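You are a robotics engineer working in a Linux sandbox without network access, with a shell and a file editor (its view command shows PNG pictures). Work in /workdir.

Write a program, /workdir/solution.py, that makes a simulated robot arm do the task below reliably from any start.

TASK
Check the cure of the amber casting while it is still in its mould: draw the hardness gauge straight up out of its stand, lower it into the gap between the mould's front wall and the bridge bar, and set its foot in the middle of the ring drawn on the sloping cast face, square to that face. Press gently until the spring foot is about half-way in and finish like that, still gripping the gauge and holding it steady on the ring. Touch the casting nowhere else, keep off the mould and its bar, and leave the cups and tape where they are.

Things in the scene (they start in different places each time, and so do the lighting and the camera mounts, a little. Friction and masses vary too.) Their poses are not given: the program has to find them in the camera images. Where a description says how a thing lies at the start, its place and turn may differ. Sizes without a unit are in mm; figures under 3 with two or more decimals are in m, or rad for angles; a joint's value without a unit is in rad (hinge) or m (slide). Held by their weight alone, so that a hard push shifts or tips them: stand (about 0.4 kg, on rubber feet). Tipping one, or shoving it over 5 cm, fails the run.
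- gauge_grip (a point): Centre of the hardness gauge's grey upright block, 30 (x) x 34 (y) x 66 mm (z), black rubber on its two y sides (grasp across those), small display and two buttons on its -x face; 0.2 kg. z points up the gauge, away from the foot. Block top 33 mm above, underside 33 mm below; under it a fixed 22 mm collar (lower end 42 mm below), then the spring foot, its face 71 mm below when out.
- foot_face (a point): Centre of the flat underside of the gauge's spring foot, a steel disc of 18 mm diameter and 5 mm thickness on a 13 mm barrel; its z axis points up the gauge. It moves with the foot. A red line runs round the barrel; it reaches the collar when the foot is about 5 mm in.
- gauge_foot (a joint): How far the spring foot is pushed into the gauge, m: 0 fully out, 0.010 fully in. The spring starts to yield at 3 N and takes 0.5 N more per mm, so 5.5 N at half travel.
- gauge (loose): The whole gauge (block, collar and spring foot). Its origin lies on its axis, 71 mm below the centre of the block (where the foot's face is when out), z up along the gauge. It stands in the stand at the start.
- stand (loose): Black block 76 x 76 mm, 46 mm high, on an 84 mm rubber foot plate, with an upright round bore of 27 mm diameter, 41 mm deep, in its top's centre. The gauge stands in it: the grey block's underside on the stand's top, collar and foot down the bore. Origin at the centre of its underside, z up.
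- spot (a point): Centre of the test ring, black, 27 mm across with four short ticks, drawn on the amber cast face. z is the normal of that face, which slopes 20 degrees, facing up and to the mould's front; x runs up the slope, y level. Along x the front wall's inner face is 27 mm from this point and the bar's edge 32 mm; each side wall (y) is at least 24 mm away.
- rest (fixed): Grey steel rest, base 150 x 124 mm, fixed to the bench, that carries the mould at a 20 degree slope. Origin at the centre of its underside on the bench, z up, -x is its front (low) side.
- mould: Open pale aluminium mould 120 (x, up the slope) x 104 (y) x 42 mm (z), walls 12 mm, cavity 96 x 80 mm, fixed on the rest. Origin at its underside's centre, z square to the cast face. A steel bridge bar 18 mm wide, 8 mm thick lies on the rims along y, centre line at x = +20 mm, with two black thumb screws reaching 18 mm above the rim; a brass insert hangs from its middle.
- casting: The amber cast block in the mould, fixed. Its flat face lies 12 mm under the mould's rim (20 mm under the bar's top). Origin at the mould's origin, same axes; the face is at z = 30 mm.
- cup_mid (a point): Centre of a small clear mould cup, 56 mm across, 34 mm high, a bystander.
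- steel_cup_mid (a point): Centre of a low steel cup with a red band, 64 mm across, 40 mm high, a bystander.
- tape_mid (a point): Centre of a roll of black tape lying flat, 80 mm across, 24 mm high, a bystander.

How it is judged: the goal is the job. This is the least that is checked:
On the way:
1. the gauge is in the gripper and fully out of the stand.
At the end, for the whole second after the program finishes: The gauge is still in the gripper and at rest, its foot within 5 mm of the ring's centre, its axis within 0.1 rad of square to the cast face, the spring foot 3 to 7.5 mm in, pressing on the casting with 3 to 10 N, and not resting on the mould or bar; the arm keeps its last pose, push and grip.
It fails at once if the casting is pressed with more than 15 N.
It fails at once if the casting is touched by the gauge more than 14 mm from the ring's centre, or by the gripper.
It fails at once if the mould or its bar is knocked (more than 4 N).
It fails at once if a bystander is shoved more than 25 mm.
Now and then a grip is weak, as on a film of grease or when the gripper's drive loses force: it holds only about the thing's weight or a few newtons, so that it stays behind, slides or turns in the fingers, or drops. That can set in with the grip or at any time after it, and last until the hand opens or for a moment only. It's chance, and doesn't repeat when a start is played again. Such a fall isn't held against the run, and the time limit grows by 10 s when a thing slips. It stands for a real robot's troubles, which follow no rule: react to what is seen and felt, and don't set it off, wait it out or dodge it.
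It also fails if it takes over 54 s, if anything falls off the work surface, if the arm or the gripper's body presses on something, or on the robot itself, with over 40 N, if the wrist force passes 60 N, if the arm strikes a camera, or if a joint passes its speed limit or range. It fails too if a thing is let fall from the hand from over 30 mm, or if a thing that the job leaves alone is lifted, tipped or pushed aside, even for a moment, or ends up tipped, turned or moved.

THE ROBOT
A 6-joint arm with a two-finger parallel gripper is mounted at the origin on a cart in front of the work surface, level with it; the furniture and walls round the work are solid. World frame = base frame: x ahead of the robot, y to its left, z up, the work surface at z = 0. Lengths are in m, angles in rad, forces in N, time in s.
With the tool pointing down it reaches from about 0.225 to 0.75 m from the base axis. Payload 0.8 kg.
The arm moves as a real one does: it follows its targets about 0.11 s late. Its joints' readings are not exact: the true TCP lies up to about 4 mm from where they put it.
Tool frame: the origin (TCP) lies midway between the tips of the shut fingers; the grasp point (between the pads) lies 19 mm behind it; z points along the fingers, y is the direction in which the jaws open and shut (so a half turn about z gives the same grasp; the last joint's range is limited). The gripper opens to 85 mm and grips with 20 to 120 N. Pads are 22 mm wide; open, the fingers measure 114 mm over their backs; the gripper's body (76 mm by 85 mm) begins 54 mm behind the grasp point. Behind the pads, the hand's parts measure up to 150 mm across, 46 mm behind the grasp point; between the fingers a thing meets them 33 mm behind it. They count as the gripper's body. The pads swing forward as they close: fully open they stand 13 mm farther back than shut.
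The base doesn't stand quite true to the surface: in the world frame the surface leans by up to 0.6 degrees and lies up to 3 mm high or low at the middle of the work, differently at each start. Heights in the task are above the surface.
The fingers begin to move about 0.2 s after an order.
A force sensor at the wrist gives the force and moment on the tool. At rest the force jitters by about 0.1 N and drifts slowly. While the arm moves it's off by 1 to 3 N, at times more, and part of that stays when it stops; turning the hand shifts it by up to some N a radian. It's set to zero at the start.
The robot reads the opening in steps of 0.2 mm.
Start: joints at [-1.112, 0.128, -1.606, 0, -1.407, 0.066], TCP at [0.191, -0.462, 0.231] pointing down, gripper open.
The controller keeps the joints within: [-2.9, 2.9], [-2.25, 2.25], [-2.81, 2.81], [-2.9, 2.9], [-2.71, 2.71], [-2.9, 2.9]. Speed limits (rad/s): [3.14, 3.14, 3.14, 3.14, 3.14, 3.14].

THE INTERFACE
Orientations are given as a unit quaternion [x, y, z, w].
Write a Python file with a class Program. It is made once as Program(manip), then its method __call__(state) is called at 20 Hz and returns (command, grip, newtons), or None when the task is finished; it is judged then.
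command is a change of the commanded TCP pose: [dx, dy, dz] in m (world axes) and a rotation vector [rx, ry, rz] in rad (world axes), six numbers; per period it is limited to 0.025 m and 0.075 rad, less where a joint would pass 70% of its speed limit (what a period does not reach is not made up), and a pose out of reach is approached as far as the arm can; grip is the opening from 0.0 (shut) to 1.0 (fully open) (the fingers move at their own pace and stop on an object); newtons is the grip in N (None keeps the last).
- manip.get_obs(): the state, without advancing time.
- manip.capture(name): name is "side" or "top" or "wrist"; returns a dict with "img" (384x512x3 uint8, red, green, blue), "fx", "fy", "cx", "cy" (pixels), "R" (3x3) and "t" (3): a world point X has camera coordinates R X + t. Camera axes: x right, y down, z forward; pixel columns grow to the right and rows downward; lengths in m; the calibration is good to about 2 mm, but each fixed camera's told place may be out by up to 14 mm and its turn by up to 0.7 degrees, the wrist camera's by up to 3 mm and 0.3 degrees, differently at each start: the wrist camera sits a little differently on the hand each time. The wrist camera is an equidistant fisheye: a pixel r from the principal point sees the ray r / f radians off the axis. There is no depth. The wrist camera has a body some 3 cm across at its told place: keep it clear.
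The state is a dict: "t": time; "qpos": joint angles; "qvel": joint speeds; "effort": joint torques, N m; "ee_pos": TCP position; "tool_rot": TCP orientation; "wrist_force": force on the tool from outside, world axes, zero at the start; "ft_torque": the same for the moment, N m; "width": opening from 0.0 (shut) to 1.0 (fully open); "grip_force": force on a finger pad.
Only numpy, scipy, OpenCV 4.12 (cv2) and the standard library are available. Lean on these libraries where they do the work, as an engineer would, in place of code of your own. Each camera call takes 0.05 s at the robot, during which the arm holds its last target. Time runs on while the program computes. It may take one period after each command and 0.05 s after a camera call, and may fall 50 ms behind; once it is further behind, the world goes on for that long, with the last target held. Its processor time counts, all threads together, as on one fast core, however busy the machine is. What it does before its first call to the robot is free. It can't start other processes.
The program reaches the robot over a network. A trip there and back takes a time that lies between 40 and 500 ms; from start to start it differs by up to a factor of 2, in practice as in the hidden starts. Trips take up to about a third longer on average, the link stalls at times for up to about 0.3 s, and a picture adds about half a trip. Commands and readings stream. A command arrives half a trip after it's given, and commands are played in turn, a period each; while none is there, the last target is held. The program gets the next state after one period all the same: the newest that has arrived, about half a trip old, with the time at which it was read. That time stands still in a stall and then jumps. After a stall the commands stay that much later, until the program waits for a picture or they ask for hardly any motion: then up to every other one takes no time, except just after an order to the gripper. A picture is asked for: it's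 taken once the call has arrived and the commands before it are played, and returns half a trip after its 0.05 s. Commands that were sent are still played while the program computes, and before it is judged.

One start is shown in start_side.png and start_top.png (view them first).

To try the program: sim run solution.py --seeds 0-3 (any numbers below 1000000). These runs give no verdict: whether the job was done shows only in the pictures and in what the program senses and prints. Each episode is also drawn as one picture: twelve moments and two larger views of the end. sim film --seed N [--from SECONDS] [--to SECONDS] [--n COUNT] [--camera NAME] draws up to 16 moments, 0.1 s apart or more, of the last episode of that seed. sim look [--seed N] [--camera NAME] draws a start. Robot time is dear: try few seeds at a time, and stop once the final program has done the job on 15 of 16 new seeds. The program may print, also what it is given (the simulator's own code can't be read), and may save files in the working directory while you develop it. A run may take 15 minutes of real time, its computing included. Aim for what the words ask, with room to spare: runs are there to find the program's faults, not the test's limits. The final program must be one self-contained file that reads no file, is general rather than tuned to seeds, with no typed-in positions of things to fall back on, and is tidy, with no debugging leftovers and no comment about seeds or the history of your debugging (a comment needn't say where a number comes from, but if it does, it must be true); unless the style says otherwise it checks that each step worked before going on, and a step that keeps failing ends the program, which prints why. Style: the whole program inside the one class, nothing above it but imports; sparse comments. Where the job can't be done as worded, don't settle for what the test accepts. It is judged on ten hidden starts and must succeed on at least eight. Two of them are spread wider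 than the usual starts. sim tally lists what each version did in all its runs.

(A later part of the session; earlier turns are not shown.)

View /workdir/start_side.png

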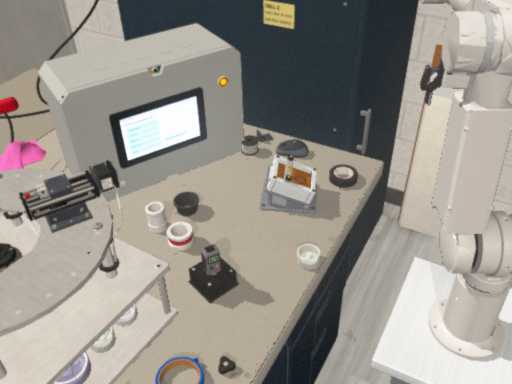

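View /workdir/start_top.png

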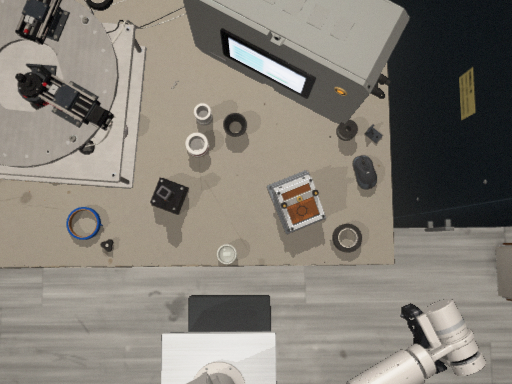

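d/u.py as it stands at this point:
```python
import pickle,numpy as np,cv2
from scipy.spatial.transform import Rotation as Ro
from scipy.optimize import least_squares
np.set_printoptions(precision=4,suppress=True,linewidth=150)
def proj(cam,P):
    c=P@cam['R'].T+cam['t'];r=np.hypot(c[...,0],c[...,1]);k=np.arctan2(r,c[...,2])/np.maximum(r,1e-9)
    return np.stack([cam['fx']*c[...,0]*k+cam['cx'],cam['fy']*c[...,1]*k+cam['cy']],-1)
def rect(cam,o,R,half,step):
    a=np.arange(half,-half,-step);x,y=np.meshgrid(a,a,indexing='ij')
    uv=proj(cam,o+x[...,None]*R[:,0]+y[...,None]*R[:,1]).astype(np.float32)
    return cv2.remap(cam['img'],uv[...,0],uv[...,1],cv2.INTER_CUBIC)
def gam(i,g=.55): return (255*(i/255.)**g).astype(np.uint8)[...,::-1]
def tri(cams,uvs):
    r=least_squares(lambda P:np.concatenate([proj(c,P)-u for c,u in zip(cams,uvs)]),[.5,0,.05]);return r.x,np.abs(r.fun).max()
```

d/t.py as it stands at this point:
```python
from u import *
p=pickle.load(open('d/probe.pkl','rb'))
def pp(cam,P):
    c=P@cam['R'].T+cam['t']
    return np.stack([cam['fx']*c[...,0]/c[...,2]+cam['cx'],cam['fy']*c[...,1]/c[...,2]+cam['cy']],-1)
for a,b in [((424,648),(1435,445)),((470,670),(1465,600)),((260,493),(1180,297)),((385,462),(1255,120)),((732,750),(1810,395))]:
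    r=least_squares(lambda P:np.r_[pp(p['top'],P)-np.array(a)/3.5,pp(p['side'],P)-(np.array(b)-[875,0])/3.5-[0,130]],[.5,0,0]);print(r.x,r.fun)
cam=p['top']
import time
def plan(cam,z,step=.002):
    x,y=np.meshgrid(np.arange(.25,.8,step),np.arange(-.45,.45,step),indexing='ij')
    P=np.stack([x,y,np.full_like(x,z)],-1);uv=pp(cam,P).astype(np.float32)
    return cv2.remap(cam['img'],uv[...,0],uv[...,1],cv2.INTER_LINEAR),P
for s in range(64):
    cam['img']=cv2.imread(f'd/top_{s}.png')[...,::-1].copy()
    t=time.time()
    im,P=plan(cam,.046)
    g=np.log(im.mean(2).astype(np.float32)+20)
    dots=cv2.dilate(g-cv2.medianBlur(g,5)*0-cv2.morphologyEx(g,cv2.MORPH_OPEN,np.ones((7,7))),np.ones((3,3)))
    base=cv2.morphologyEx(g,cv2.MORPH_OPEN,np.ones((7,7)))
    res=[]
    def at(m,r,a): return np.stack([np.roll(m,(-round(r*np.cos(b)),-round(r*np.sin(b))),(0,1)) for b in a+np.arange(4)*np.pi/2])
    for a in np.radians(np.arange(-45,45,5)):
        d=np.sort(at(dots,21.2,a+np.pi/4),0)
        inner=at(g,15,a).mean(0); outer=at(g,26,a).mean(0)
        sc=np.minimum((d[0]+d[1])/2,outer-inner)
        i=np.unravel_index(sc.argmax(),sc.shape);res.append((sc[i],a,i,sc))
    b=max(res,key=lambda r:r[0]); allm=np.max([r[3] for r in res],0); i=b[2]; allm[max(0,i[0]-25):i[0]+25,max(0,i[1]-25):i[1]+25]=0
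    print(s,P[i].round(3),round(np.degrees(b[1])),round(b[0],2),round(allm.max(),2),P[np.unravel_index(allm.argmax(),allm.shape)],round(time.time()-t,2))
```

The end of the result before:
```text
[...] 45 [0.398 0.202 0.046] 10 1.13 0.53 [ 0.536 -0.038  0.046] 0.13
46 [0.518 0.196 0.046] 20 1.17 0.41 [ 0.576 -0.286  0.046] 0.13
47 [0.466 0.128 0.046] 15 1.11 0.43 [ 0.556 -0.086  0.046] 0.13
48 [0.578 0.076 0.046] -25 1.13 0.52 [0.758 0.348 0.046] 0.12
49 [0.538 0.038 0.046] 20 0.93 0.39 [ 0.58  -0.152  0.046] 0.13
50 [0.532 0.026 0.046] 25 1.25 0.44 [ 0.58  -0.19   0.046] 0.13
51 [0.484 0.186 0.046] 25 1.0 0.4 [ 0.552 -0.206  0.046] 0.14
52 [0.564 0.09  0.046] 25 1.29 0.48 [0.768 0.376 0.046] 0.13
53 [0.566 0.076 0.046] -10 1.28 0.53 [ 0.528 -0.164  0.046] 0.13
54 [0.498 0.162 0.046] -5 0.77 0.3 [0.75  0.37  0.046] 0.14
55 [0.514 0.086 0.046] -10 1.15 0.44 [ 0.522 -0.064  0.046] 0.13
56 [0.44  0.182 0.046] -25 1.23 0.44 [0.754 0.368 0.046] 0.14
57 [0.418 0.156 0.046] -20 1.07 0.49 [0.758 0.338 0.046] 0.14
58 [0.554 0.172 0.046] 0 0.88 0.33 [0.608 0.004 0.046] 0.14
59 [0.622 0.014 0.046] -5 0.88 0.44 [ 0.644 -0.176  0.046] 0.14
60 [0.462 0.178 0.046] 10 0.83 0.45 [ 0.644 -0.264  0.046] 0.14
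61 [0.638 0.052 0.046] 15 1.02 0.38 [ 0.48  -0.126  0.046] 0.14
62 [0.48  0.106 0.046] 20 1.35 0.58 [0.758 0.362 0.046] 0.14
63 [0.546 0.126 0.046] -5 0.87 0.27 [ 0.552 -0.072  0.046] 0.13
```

```bash
cd /workdir; cat > solution.py <<'E'
import cv2
import numpy as np
from scipy.ndimage import gaussian_filter1d
from scipy.optimize import least_squares
from scipy.spatial.transform import Rotation


class Program:
    """Takes the hardness gauge from its stand and presses it on the ring on the casting.

    Poses are 4x4 matrices. The gauge's frame is at the centre of its block, the mould's at the
    centre of the cast face, the stand's at the centre of its top.
    """

    class Failure(Exception):
        pass

    class Slip(Exception):
        pass

    PERIOD = 0.05
    SLOPE = np.radians(20)
    FACE_Z = 0.065          # rough height of the cast face, refined by the wrist camera
    STAND_Z = 0.046
    RING_X, RING_R = -0.021, 0.0135
    BLOCK = np.array([0.015, 0.0165, 0.033])
    FOOT_Z, FOOT_R = -0.071, 0.009
    PITCH = np.radians(10)  # the hand leans on the gauge so that the camera sees the foot
    OPEN = 0.7
    SQUEEZE, SQUEEZE_HARD = 60.0, 120.0
    PRELOAD, RATE, HALF_IN = 3.0, 500.0, 0.005
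    RISE, STEP, AMBER, LINE = range(4)   # kinds of edge

    def __init__(self, manip):
        cv2.setNumThreads(1)
        self.manip = manip
        self.grip, self.newtons = 1.0, self.SQUEEZE
        self.target = self.eye = self.held = None
        self.steps = self.job()

    def __call__(self, state):
        self.state = state
        if self.target is None:
            self.target = self.tool()
        try:
            return next(self.steps), self.grip, self.newtons
        except StopIteration:
            return None
        except self.Failure as why:
            self.say(f"giving up: {why}")
            return None

    def say(self, text):
        print(f"{self.state['t']:5.1f} s  {text}")

    # ------------------------------------------------------------------ the job

    def job(self):
        top = self.picture("top")
        mould = self.find_mould(top, np.array([0.55, 0.0]), 0.45)
        stand = self.find_stand(top, np.array([0.55, 0.0]), (0.25, 0.45))
        yield from self.survey_mould(mould)
        for _ in range(4):
            try:
                yield from self.take_from_stand(stand)
                yield from self.test_casting()
                return
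            except self.Slip as why:
                self.say(why)
                yield from self.put_back()
        raise self.Failure("the gauge keeps slipping")

    def survey_mould(self, rough):
        for _ in range(2):
            yield from self.move(rough @ self.pose([-0.06, 0, 0.11]) @ self.hand(0))
            cam = self.picture()
            rough = self.find_mould(cam, rough[:2, 3], 0.12)
            mould, ring_y, share = self.fit_mould(cam, rough, self.find_ring(cam, rough), (10, 5))
            if share > 0.6:
                self.mould, self.ring_y = mould, ring_y
                self.jaw_offset = self.find_jaws(cam)
                return
        raise self.Failure("cannot make out the mould and its ring")

    def take_from_stand(self, stand):
        self.grip = self.OPEN
        bearing = np.arctan2(stand[1, 3], stand[0, 3])
        for _ in range(2):
            above = self.pose([*stand[:2, 3], 0.17], yaw=bearing / 2)
            yield from self.move(above @ self.pose([-0.07, 0, 0]) @ self.hand(0))
            stand, gauge = self.find_standing_gauge(self.picture(), stand)
            if gauge is not None:
                break
        else:
            raise self.Failure("cannot make out the gauge in its stand")
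        grasp = gauge @ self.grasp(self.PITCH)
        yield from self.move(self.raised(grasp, 0.052), settle=False)
        yield from self.move(grasp, speed=0.08, limit=15)

        cam = self.picture()
        seen, _, share = self.fit_gauge(cam, np.linalg.inv(cam["tool"]) @ gauge, (8, 4))
        if share < 0.6:
            raise self.Failure("the gauge is not between the fingers")
        self.seat = gauge.copy()
        self.seat[:3, 3] = (cam["tool"] @ seen)[:3, 3]
        yield from self.move(self.seat @ self.grasp(self.PITCH), speed=0.03)
        self.held = np.linalg.inv(self.grasp(self.PITCH))
        yield from self.close()
        yield from self.move(self.raised(self.target, 0.05), speed=0.06)
        _, slid, turned = self.see_gauge(self.picture())
        self.say(f"lift {slid*1e3:.1f} {turned:.3f} w {self.state['width']:.3f} jaw {self.jaw_offset*1e3:.1f}")
        if slid > 0.004 or turned > 0.07:
            raise self.Slip("the gauge did not follow the hand")

    def put_back(self):
        over = self.raised(self.seat, 0.045)
        gauge = self.target @ self.held
        if np.linalg.norm(gauge[:2, 3] - self.seat[:2, 3]) > 0.02:
            yield from self.carry(gauge @ self.pose([0, 0, 0.04]), speed=0.08, settle=False)
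            yield from self.carry(self.raised(self.seat, 0.11), settle=False)
            yield from self.carry(over, speed=0.08)
            self.see_gauge(self.picture())
            yield from self.carry(over, speed=0.03)
        yield from self.carry(self.raised(self.seat, 0.001), speed=0.04, limit=8)
        self.held, self.grip, self.newtons = None, self.OPEN, self.SQUEEZE
        yield from self.until(lambda: self.state["width"] > self.OPEN - 0.1, 2.0)
        yield from self.move(self.raised(self.target, 0.06), speed=0.15, settle=False)

    def test_casting(self):
        gauge = self.target @ self.held
        waypoint = self.on_ring(0.06)
        clear = self.raised(gauge, waypoint[2, 3] - gauge[2, 3])
        clear[:2, 3] *= 0.94
        yield from self.carry(clear, speed=0.12, settle=False)
        yield from self.carry(waypoint, settle=False)
        yield from self.carry(self.on_ring(0.028), speed=0.06)
        self.sight()
        for _ in range(3):
            yield from self.align(0.006)
            if (yield from self.press()):
                return
            yield from self.move(self.along_normal(0.015), speed=0.03)
            self.sight()
        raise self.Slip("the gauge does not stay put under the press")

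    def align(self, height):
        for _ in range(4):
            yield from self.carry(self.on_ring(height), speed=0.035, limit=4)
            foot, tilt, _ = self.sight()
            if np.hypot(*foot[:2]) < 0.001 and abs(foot[2] - height) < 0.002 and tilt < 0.025:
                return
        raise self.Slip("the gauge does not stay lined up with the ring")

    def press(self):
        """Feels for the face, then sets the spring; true once it is seen and felt to be right."""
        rest = yield from self.mean_push(6)
        for _ in range(50):
            if self.push() - rest > 2.0:
                break
            yield self.advance(self.along_normal(-0.0003))
        for _ in range(8):
            yield from self.settle()
            force = (yield from self.mean_push(4)) - rest
            foot, tilt, seen = self.sight(pressed=True)
            felt = max(force - self.PRELOAD, 0) / self.RATE
            depth = (2 * seen + felt) / 3
            self.say(f"  force {force:.2f} felt {felt*1e3:.1f} seen {seen*1e3:.1f}")
            if np.hypot(*foot[:2]) > 0.003 or tilt > 0.06 or force > 9:
                return False
            if abs(depth - self.HALF_IN) < 0.0007 and force > 4:
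                self.say(f"done: {force:.1f} N, foot {depth * 1e3:.1f} mm in, "
                         f"{np.hypot(*foot[:2]) * 1e3:.1f} mm off centre, {tilt:.3f} rad off square")
                return True
            step = np.clip(self.HALF_IN - depth, -0.003, 0.004)
            yield from self.move(self.along_normal(-step), speed=0.008, settle=False)
        return False

    def sight(self, pressed=False):
        """Foot position in the ring's frame, tilt from square and spring travel, from one picture."""
        cam = self.picture()
        travel, slid, turned = self.see_gauge(cam, foot=True, pressed=pressed)
        if slid > 0.0025 or turned > 0.04:
            self.say(f"the gauge has slid {slid * 1e3:.0f} mm and turned {turned:.2f} rad; gripping harder")
            self.newtons = self.SQUEEZE_HARD
        gauge = cam["tool"] @ self.held
        mould, ring_y, share = self.fit_mould(cam, self.mould, self.ring_y, (8, 4), gauge)
        if share < 0.5:
            raise self.Failure("lost sight of the ring")
        self.mould, self.ring_y = mould, ring_y
        local = np.linalg.inv(self.ring()) @ gauge
        foot = (local @ [0, 0, self.FOOT_Z + travel, 1])[:3]
        self.say(f"sight {(foot*1e3).round(1)} tilt {np.arccos(min(local[2, 2], 1.0)):.3f} slid {slid*1e3:.1f} {turned:.3f} share {share:.2f} {self.share:.2f} ring {(self.ring()[:3,3]*1e3).round(1)} grip {self.state['grip_force']:.0f}")
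        return foot, np.arccos(min(local[2, 2], 1.0)), travel

    def see_gauge(self, cam, foot=False, pressed=False):
        """Updates the gauge's pose in the hand; gives the spring travel and how far it slid and turned."""
        self.check_hold()
        held, travel, share = self.fit_gauge(cam, self.held, (4,), foot, pressed)
        if share < 0.75:
            other = self.fit_gauge(cam, self.search_gauge(cam), (4,), foot, pressed)
            held, travel, share = max((held, travel, share), other, key=lambda fit: fit[2])
        if share < 0.5:
            raise self.Failure("cannot make out the gauge in the hand")
        self.share = share
        slid, turned = self.distance(self.held, held)
        self.held = held
        return travel, slid, turned

    def check_hold(self):
        if self.held is not None and self.state["width"] < 0.3:
            raise self.Failure("the gauge is gone from the hand")

    def ring(self):
        return self.mould @ self.pose([self.RING_X, self.ring_y, 0])

    def on_ring(self, height):
        return self.ring() @ self.pose([0, 0, height - self.FOOT_Z])

    def along_normal(self, distance):
        return self.pose(self.mould[:3, 2] * distance) @ self.target

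    def grasp(self, pitch):
        """Tool pose in the gauge's frame, with the pads 9 mm above the block's centre."""
        return self.pose([0, 0, 0.009]) @ self.hand(pitch) @ self.pose([0, self.jaw_offset, 0.017])

    # ------------------------------------------------------------------ motion

    def tool(self):
        return self.pose(self.state["ee_pos"], Rotation.from_quat(self.state["tool_rot"]).as_matrix())

    def push(self):
        return self.mould[:3, 2] @ self.state["wrist_force"]

    def mean_push(self, periods):
        total = 0.0
        for _ in range(periods):
            yield np.zeros(6)
            total += self.push()
        return total / periods

    def advance(self, goal):
        turn = Rotation.from_matrix(goal[:3, :3] @ self.target[:3, :3].T).as_rotvec()
        command = np.r_[goal[:3, 3] - self.target[:3, 3], turn]
        self.target = goal
        return command

    def move(self, goal, speed=0.25, settle=True, limit=25.0, about=np.eye(4)):
        """Takes the frame `about` of the tool straight to `goal`; stops if the force changes by `limit`."""
        start, force = self.target @ about, np.array(self.state["wrist_force"])
        shift = goal[:3, 3] - start[:3, 3]
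        turn = Rotation.from_matrix(goal[:3, :3] @ start[:3, :3].T).as_rotvec()
        seconds = max(np.linalg.norm(shift) / speed, np.linalg.norm(turn) / min(0.7, 5 * speed), 0.15)
        for k in (1 - np.cos(np.linspace(0, np.pi, int(seconds / self.PERIOD) + 3)[1:])) / 2:
            self.check_hold()
            if np.linalg.norm(self.state["wrist_force"] - force) > limit:
                self.say("met something on the way")
                break
            here = self.pose(start[:3, 3] + k * shift, Rotation.from_rotvec(k * turn).as_matrix() @ start[:3, :3])
            yield self.advance(here @ np.linalg.inv(about))
        if settle:
            yield from self.settle()

    def carry(self, goal, speed=0.16, **options):
        yield from self.move(goal, speed, about=self.held, **options)

    def settle(self):
        def arrived():
            off, turn = self.distance(self.tool(), self.target)
            return off < 0.0012 and turn < 0.005 and np.abs(self.state["qvel"]).max() < 0.006

        for _ in range(4):
            yield np.zeros(6)
        if not (yield from self.until(arrived, 1.5)) and self.distance(self.tool(), self.target)[0] > 0.002:
            self.say("the arm fell short of its target")
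            self.target = self.tool()

    def until(self, condition, seconds):
        for _ in range(round(seconds / self.PERIOD)):
            if condition():
                return True
            yield np.zeros(6)
        return False

    def close(self):
        self.grip = 0.0
        yield from self.until(lambda: self.state["width"] < 0.43, 2.5)
        for _ in range(4):
            yield np.zeros(6)

    # ------------------------------------------------------------------ geometry

    @staticmethod
    def pose(position=(0, 0, 0), rotation=None, yaw=0.0, pitch=0.0):
        out = np.eye(4)
        out[:3, :3] = Rotation.from_euler("ZY", [yaw, pitch]).as_matrix() if rotation is None else rotation
        out[:3, 3] = position
        return out

    def hand(self, pitch):
        return self.pose(pitch=pitch) @ np.diag([1.0, -1.0, -1.0, 1.0])

    def raised(self, pose, height):
        return self.pose([0, 0, height]) @ pose

    @staticmethod
    def distance(a, b):
        return np.linalg.norm(a[:3, 3] - b[:3, 3]), Rotation.from_matrix(a[:3, :3].T @ b[:3, :3]).magnitude()

    @staticmethod
    def apply(pose, points):
        return points @ pose[:3, :3].T + pose[:3, 3]

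    # ------------------------------------------------------------------ pictures

    def picture(self, name="wrist"):
        cam = dict(self.manip.capture(name), fisheye=name == "wrist")
        cam["view"] = self.pose(cam["t"], cam["R"])
        red, green, blue = cv2.split(cam["img"].astype(np.float32))
        cam["grey"] = (red + green + blue) / 3
        cam["log"] = np.log(cam["grey"] + 20)
        cam["amber"] = red - blue
        cam["tint"] = (red - blue) / (red + blue + 10)
        if name == "wrist":
            if self.eye is None:
                self.eye = cam["view"] @ self.tool()
            cam["tool"] = np.linalg.inv(cam["view"]) @ self.eye
        return cam

    def project(self, cam, points):
        local = self.apply(cam["view"], points)
        if cam["fisheye"]:
            radius = np.maximum(np.hypot(local[..., 0], local[..., 1]), 1e-9)
            scale = np.arctan2(radius, local[..., 2]) / radius
        else:
            scale = 1 / local[..., 2]
        return local[..., :2] * scale[..., None] * [cam["fx"], cam["fy"]] + [cam["cx"], cam["cy"]]

    @staticmethod
    def sample(image, pixels):
        flat = pixels.reshape(len(pixels), -1, 2).astype(np.float32)
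        return cv2.remap(image, flat, None, cv2.INTER_LINEAR, borderMode=cv2.BORDER_REPLICATE).reshape(pixels.shape[:-1])

    def plan(self, cam, layer, frame, half, step):
        """The picture resampled on the xy plane of `frame`, and the point that each cell shows."""
        x, y = np.meshgrid(*(np.arange(-h, h + step / 2, step) for h in np.broadcast_to(half, 2)), indexing="ij")
        points = self.apply(frame, np.stack([x, y, 0 * x], -1))
        return self.sample(cam[layer], self.project(cam, points)), points

    def find_mould(self, cam, centre, half):
        """Rough pose from the two amber patches that the bar divides."""
        tint, points = self.plan(cam, "tint", self.pose([*centre, self.FACE_Z]), half, 0.002)
        mask = cv2.morphologyEx((tint > 0.33).astype(np.uint8), cv2.MORPH_CLOSE, np.ones((3, 3)))
        count, labels, stats, _ = cv2.connectedComponentsWithStats(cv2.morphologyEx(mask, cv2.MORPH_OPEN, np.ones((3, 3))))
        patches = [points[labels == i][:, :2] for i in 1 + np.argsort(-stats[1:, cv2.CC_STAT_AREA])[:6]]
        for front in patches:
            for back in patches:
                up = back.mean(0) - front.mean(0)
                if 500 < len(front) < 1700 and 100 < len(back) < 0.7 * len(front) and 0.04 < np.linalg.norm(up) < 0.08:
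                    middle, _, angle = cv2.minAreaRect(np.vstack([front, back]).astype(np.float32))
                    yaw = np.arctan2(up[1], up[0])
                    yaw += (np.radians(angle) - yaw + np.pi / 4) % (np.pi / 2) - np.pi / 4
                    return self.pose([*middle, self.FACE_Z], yaw=yaw, pitch=-self.SLOPE)
        raise self.Failure("cannot find the amber casting")

    def find_ring(self, cam, rough):
        mould = self.fit(cam, rough, self.cavity_edges(cam, rough), (14, 8, 4), [0.02] * 3 + [0.002, 0.002, 0.1, 1])[0]
        offsets = np.arange(-0.02, 0.02, 0.0005)
        ring, _, outward = np.split(self.arc([self.RING_X, 0, 0], self.RING_R, self.LINE)[:, :9], 3, 1)
        points = ring + offsets[:, None, None] * [0, 1, 0]
        inner, line, outer = (self.sample(cam["log"], self.project(cam, self.apply(mould, points + d * outward)))
                              for d in (-0.002, 0, 0.002))
        rough[:] = mould
        return offsets[(np.minimum(inner, outer) - line).mean(1).argmax()]

    def find_stand(self, cam, centre, half):
        """Rough pose from the four bright screws, 60 mm apart, on the stand's black top."""
        image, points = self.plan(cam, "log", self.pose([*centre, self.STAND_Z]), half, 0.002)
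        dots = cv2.dilate(cv2.morphologyEx(image, cv2.MORPH_TOPHAT, np.ones((7, 7))), np.ones((3, 3)))

        def around(layer, radius, angle):
            return np.stack([np.roll(layer, (-round(radius * np.cos(a)), -round(radius * np.sin(a))), (0, 1))
                             for a in angle + np.arange(4) * np.pi / 2])

        yaws = np.radians(np.arange(-45, 45, 5))
        scores = np.stack([np.minimum(np.sort(around(dots, 21.2, yaw + np.pi / 4), 0)[:2].mean(0),
                                      (around(image, 26, yaw) - around(image, 15, yaw)).mean(0)) for yaw in yaws])
        k, i, j = np.unravel_index(scores.argmax(), scores.shape)
        if scores[k, i, j] < 0.25:
            raise self.Failure("cannot find the stand")
        return self.pose(points[i, j], yaw=yaws[k])

    def find_standing_gauge(self, cam, stand):
        """The stand's pose and the gauge's (None if unclear), seen from above."""
        stand = self.find_stand(cam, stand[:2, 3], 0.1)
        screws = np.vstack([self.arc([x, y, 0.001], 0.0035, self.RISE, count=12, sign=-1)
                            for x in (-0.03, 0.03) for y in (-0.03, 0.03)])
        stand, _, share = self.fit(cam, stand, screws, (4, 3, 2), [0.01] * 3 + [0.001, 0.001, 0.1, 1])
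        if share < 0.5:
            return stand, None
        bearing = np.arctan2(stand[1, 3], stand[0, 3])
        centre = stand[:3, 3] + [0, 0, self.BLOCK[2]]
        edges = np.vstack([self.inset_edges(), self.rectangle(*self.BLOCK[:2], self.BLOCK[2] - 0.004, 0.005, -1)])
        guesses = [self.pose(centre + [x, y, 0], yaw=yaw) for yaw in bearing / 2 + np.radians(np.arange(-90, 90, 6))
                   for x in (-0.0015, 0, 0.0015) for y in (-0.0015, 0, 0.0015)]
        best = guesses[self.contrast(cam, guesses, edges).argmax()]
        fits = []
        for yaw in np.arctan2(best[1, 0], best[0, 0]) + np.array([0, np.pi / 2]):
            yaw = (yaw - bearing / 2 + np.pi / 2) % np.pi + bearing / 2 - np.pi / 2
            fits.append(self.fit(cam, self.pose(best[:3, 3], yaw=yaw), edges, (3, 2),
                                 [0.003, 0.003, 0.0003, 0.001, 0.001, 0.1, 1]))
        gauge, _, share = max(fits, key=lambda fit: fit[2])
        self.say(f"stand {stand[:3,3].round(4)} gauge {gauge[:3,3].round(4)} {np.degrees(np.arctan2(gauge[1,0],gauge[0,0])):.1f} {[round(f[2],2) for f in fits]}")
        return stand, gauge if share > 0.55 else None

    def find_jaws(self, cam):
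        """How far sideways the camera's told mount is out, from the symmetry of the fingers."""
        frame = self.pose([0, 0, -0.035], pitch=np.pi / 2)
        image, _ = self.plan(dict(cam, view=self.eye), "grey", frame, (0.025, 0.075), 0.0005)
        image = cv2.GaussianBlur(np.minimum(image, np.percentile(image, 55)), (0, 0), 1.5)
        shifts = np.arange(-20, 21)
        errors = [np.abs(image - np.roll(image[:, ::-1], s, 1))[:, 20:-20].mean() for s in shifts]
        return -shifts[np.argmin(errors)] * 0.00025

    def search_gauge(self, cam):
        """The likeliest pose of a gauge that has slid and turned between the pads."""
        guesses = []
        for turn in np.radians(np.arange(-45, 46, 3)):
            turned = self.held @ self.pose(pitch=turn)
            shifts = np.tile(np.eye(4), (17 * 33, 1, 1))
            shifts[:, 0, 3], shifts[:, 2, 3] = np.mgrid[-8:9, -12:21].reshape(2, -1) * 0.002
            guesses.append(shifts @ turned)
        guesses = np.concatenate(guesses)
        cam = dict(cam, view=self.eye)
        return guesses[self.contrast(cam, guesses, self.block_edges(self.held)[::3]).argmax()]

    # ------------------------------------------------------------------ edge models
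    # One row per point: position, tangent, direction across the edge, kind, motion per unit of slide.

    @staticmethod
    def line(start, end, across, kind, count=10):
        points = np.linspace(start, end, count)
        tangent = (points[-1] - points[0]) / np.linalg.norm(points[-1] - points[0])
        return np.c_[points, np.tile(np.r_[tangent, across, kind, 0, 0, 0], (count, 1))]

    @staticmethod
    def arc(centre, radius, kind, span=np.pi, count=48, sign=1, slide=(0, 0, 0)):
        a = span * (2 * np.arange(count) + 1 - count) / count
        outward = np.c_[np.cos(a), np.sin(a), 0 * a]
        return np.c_[centre + radius * outward, np.cross([0, 0, 1], outward), sign * outward,
                     np.tile(np.r_[kind, slide], (count, 1))]

    def rectangle(self, x, y, z, margin, sign):
        return np.vstack([edge for s in (-1, 1) for edge in (
            self.line([s * x, margin - y, z], [s * x, y - margin, z], [s * sign, 0, 0], self.RISE),
            self.line([margin - x, s * y, z], [x - margin, s * y, z], [0, s * sign, 0], self.RISE))])

    def inset_edges(self):
        return self.rectangle(0.009, 0.010, self.BLOCK[2] + 0.0004, 0.002, 1)

    def block_edges(self, held):
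        """The black inset on the block's top and the outline of its rounded back face."""
        radius = 0.004
        x, y, z = self.BLOCK - radius
        eye = np.linalg.inv(self.eye @ held)[:3, 3]
        edges = [self.inset_edges()]
        for start, end, out, kind in (([x, y, -0.018], [x, y, 0.026], [0, 1, 0], self.RISE),
                                      ([x, -y, -0.018], [x, -y, 0.026], [0, -1, 0], self.RISE),
                                      ([x, -0.011, -z], [x, 0.011, -z], [1, 0, -1], self.STEP)):
            normal = np.cross(np.subtract(end, start), start - eye)
            normal *= np.sign(normal @ out) / np.linalg.norm(normal)
            edges.append(self.line(start + radius * normal, end + radius * normal, -normal, kind, 16))
        return np.vstack(edges)

    def cavity_edges(self, cam, mould):
        """The border of the amber: the foot of a wall whose inside is in view, otherwise its rim."""
        x, y, _ = np.linalg.inv(cam["view"] @ mould)[:3, 3]
        edges = []
        for s in (-1, 1):
            z = 0.0 if s * y < 0.04 else 0.012
            edges.append(self.line([-0.04, s * 0.04, z], [-0.006, s * 0.04, z], [0, s, 0], self.AMBER, 16))
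            edges.append(self.line([0.035, s * 0.04, z], [0.04, s * 0.04, z], [0, s, 0], self.AMBER, 4))
            z = 0.0 if s * x < 0.048 else 0.012
            edges.append(self.line([s * 0.048, -0.032, z], [s * 0.048, 0.032, z], [s, 0, 0], self.AMBER, 16))
            for bar, side in ((0.011, 1), (0.029, -1)):
                z = 0.012 if side * (bar - x) > 0 else 0.02
                edges.append(self.line([bar, s * 0.012, z], [bar, s * 0.028, z], [side, 0, 0], self.AMBER, 6))
        return np.vstack(edges)

    # ------------------------------------------------------------------ model fitting

    def fit_mould(self, cam, mould, ring_y, reaches, gauge=None):
        ring = self.arc([self.RING_X, ring_y, 0], self.RING_R, self.LINE, slide=(0, 1, 0))
        edges = np.vstack([self.cavity_edges(cam, mould), ring])
        if gauge is not None:
            edges = edges[~self.hidden(cam, gauge, self.apply(mould, edges[:, :3]))]
        level = self.pose(mould[:3, 3], yaw=np.arctan2(mould[1, 0], mould[0, 0]), pitch=-self.SLOPE)
        mould, slide, share = self.fit(cam, level, edges, (*reaches, 2, 1.5), [0.01] * 3 + [0.002, 0.002, 0.05, 0.003])
        return mould, ring_y + slide, share

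    def fit_gauge(self, cam, held, reaches, foot=False, pressed=False):
        cam = dict(cam, view=self.eye)
        edges = self.block_edges(held)
        spread = [0.01, 0.005, 0.01, 0.005, 0.2, 0.01, 0.01 if pressed else 1e-5]
        held, _, share = self.fit(cam, held, edges, (*reaches, 2), spread)
        if not foot:
            return held, 0.0, share
        start = self.HALF_IN if pressed else 0.0
        rim = self.arc([0, 0, self.FOOT_Z + start], self.FOOT_R, self.AMBER, 1.2, 24, -1, (0, 0, 1))
        held, slide, share = self.fit(cam, held, np.vstack([self.block_edges(held), rim]), (5, 2, 1.5), spread)
        return held, start + slide, share

    def hidden(self, cam, gauge, points):
        """Which of the points lie behind the gauge or the fingers that hold it."""
        foot = np.vstack([self.arc([0, 0, z], self.FOOT_R, 0, count=12)[:, :3] for z in (self.FOOT_Z, -0.04)])
        corners = np.array([[x, y, z] for x in (-1, 1) for y in (-1, 1) for z in (-1, 1)])
        pixels = self.project(cam, points)
        out = np.zeros(len(points), bool)
        for part in (self.apply(gauge, foot), self.apply(gauge, corners * self.BLOCK),
                     self.apply(cam["tool"], corners * [0.012, 0.032, 0.03] - [0, 0, 0.03])):
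            hull = cv2.convexHull(self.project(cam, part).astype(np.float32))
            out |= [cv2.pointPolygonTest(hull, tuple(p), True) > -3 for p in pixels]
        return out

    def contrast(self, cam, poses, edges):
        """Mean step in brightness across the edges, for each of many poses."""
        poses = np.asarray(poses)
        low, high = (self.sample(cam["log"], self.project(
            cam, (edges[:, :3] + d * edges[:, 6:9]) @ poses[:, :3, :3].transpose(0, 2, 1) + poses[:, None, :3, 3]))
            for d in (-0.0012, 0.0012))
        step = np.where(edges[:, 9] == self.STEP, np.abs(high - low), high - low)
        return np.clip(step, -0.4, 0.4).mean(1)

    def fit(self, cam, start, edges, reaches, spread):
        """Pulls an edge model onto the picture, searching `reaches` pixels across each edge in turn.

        `spread` is the doubt in position, turn and slide. Gives the pose, the slide, and the share
        of the points that end up on an edge.
        """
        kind = edges[:, 9]

        def placed(x):
            return self.pose(start[:3, 3] + x[:3], Rotation.from_rotvec(x[3:6]).as_matrix() @ start[:3, :3])

        def pixels(x, offset=0.0):
            return self.project(cam, self.apply(placed(x), edges[:, :3] + x[6] * edges[:, 10:] + offset))

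        x = np.zeros(7)
        for reach in reaches:
            at = pixels(x)
            along = pixels(x, 1e-4 * edges[:, 3:6]) - at
            along /= np.linalg.norm(along, axis=1, keepdims=True)
            across = along[:, ::-1] * [1, -1]
            across *= np.sign(((pixels(x, 1e-4 * edges[:, 6:9]) - at) * across).sum(1, keepdims=True))
            steps = np.arange(-reach - 3, reach + 3.01, 0.25)
            grid = (at[:, None, None] + steps[:, None, None] * across[:, None, None]
                    + np.array([-1.0, 0.0, 1.0])[:, None] * along[:, None, None])
            grey = self.sample(cam["grey"], grid).mean(2)
            # The tint ignores shadows; the plain difference places an edge without bias.
            amber = self.sample(cam["amber"] if reach <= 2 else cam["tint"] * 50, grid).mean(2)
            rise = 4 * gaussian_filter1d(grey, 3, order=1)
            response = np.choose(kind.astype(int)[:, None], [
                rise, np.abs(rise), -4 * gaussian_filter1d(amber, 3, order=1),
                16 * gaussian_filter1d(grey, 3, order=2, truncate=6)])
            peaks = (response >= np.roll(response, 1, 1)) & (response > np.roll(response, -1, 1))
            peaks &= (response > 1.5) & (np.abs(steps) <= reach)
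            best = (peaks * np.sqrt(np.abs(response)) * (1 - 0.5 * (steps / (reach + 3)) ** 2)).argmax(1)
            found, offset = peaks.any(1), steps[best]
            if found.sum() < 10:
                return placed(x), x[6], 0.0

            def misfit(x):
                return (((pixels(x) - at) * across).sum(1) - offset)[found]

            x = least_squares(lambda x: np.r_[misfit(x), 0.5 * x / spread], x, loss="soft_l1", f_scale=0.4,
                              x_scale=[0.001] * 3 + [0.01] * 3 + [0.001], max_nfev=12).x
        self.dbg = (pixels(x), found, misfit(x), edges)
        return placed(x), x[6], (np.abs(misfit(x)) < 0.8).sum() / len(edges)
E
cat > d/off.py <<'E'
import sys,time; sys.path.insert(0,'/workdir')
from u import *
from solution import Program
class M:
    def capture(s,n): return s.c
m=M();P=Program(m)
def load(c,name='wrist'):
    m.c=c
    if 'st' in c: P.state=c['st']
    return P.picture(name)
def ov(cam,box=(106,40,406,340),k=3):
    x0,y0,x1,y1=box
    im=cv2.resize(gam(cam['img'][y0:y1,x0:x1],.7),None,fx=k,fy=k,interpolation=cv2.INTER_CUBIC).copy()
    px,found,r,_=P.dbg; e=np.full(len(px),9.);e[found]=r
    for p,v in zip(px,e): cv2.circle(im,tuple(np.round(((p-[x0,y0]+.5)*k-.5)*16).astype(int)),20,(0,255,0) if abs(v)<.8 else (0,0,255),-1,cv2.LINE_AA,4)
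    return im
def desc(T): return f"{(T[:3,3]*1e3).round(1)} {Ro.from_matrix(T[:3,:3]).as_euler('ZYX',degrees=True).round(1)}"
E
cat > d/t.py <<'E'
from off import *
p=pickle.load(open('d/probe.pkl','rb'));d2=pickle.load(open('d/p2.pkl','rb'));d=pickle.load(open('d/p3.pkl','rb'))
P.state=p['st'];top=load(p['top'],'top')
t=time.time();r=P.find_mould(top,np.array([.55,0]),.45);print(desc(r),time.time()-t);st=P.find_stand(top,np.array([.55,0]),(.25,.45));print(desc(st))
ims=[]
for c in (d['m1'],d['m2'],d2['m1'],d2['m2']):
    t=time.time();cam=load(c);print('eye',desc(np.linalg.inv(cam['view']@P.tool())));r1=P.find_mould(cam,r[:2,3],.12);print(desc(r1));y=P.find_ring(cam,r1);mo,y,sh=P.fit_mould(cam,r1,y,(10,5));print(desc(mo),y,sh,P.find_jaws(cam),time.time()-t);ims.append(ov(cam,k=2))
    px,f,res,e=P.dbg; print('ring res',res[e[f,9]==3].mean(),'amber',res[e[f,9]==2].mean(),res.std())
for k in ('s1','s4'):
    t=time.time();cam=load(d2[k]);s,g=P.find_standing_gauge(cam,st);print(time.time()-t);ims.append(ov(cam,k=2))
P.jaw_offset=0
cam=load(d['s2']);h,_,sh=P.fit_gauge(cam,np.linalg.inv(cam['tool'])@g,(8,4));print(desc(cam['tool']@h),sh);ims.append(ov(cam,k=2))
P.held=h
for k in('s3','s4','s5','s6','s7'):
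    t=time.time();cam=load(d[k]);print(P.see_gauge(cam,foot=k>'s5'),desc(P.held),P.share,time.time()-t)
ims.append(ov(cam,k=2))
px,f,res,e=P.dbg;z=np.full(len(px),np.nan);z[f]=res;print([np.nanmean(a).round(2) for a in np.split(z,[10,20,30,40,56,72,88])])
print(P.fit_gauge(cam,P.held,(4,),True,True)[1:])
P.mould,P.ring_y=mo,y;P.sight();ims.append(ov(cam,k=2))
t=time.time();print(desc(P.search_gauge(cam)),time.time()-t)
cv2.imwrite('d/a.png',np.vstack([np.hstack(ims[i:i+3]) for i in(0,3,6)]))
E
python3 d/t.py
```

View /workdir/d/a.png

```text
Traceback (most recent call last):
  File "/workdir/d/t.py", line 4, in <module>
    t=time.time();r=P.find_mould(top,np.array([.55,0]),.45);print(desc(r),time.time()-t);st=P.find_stand(top,np.array([.55,0]),(.25,.45));print(desc(st))
                    ~~~~~~~~~~~~^^^^^^^^^^^^^^^^^^^^^^^^^^^
  File "/workdir/solution.py", line 363, in find_mould
    raise self.Failure("cannot find the amber casting")
solution.Program.Failure: cannot find the amber casting
```

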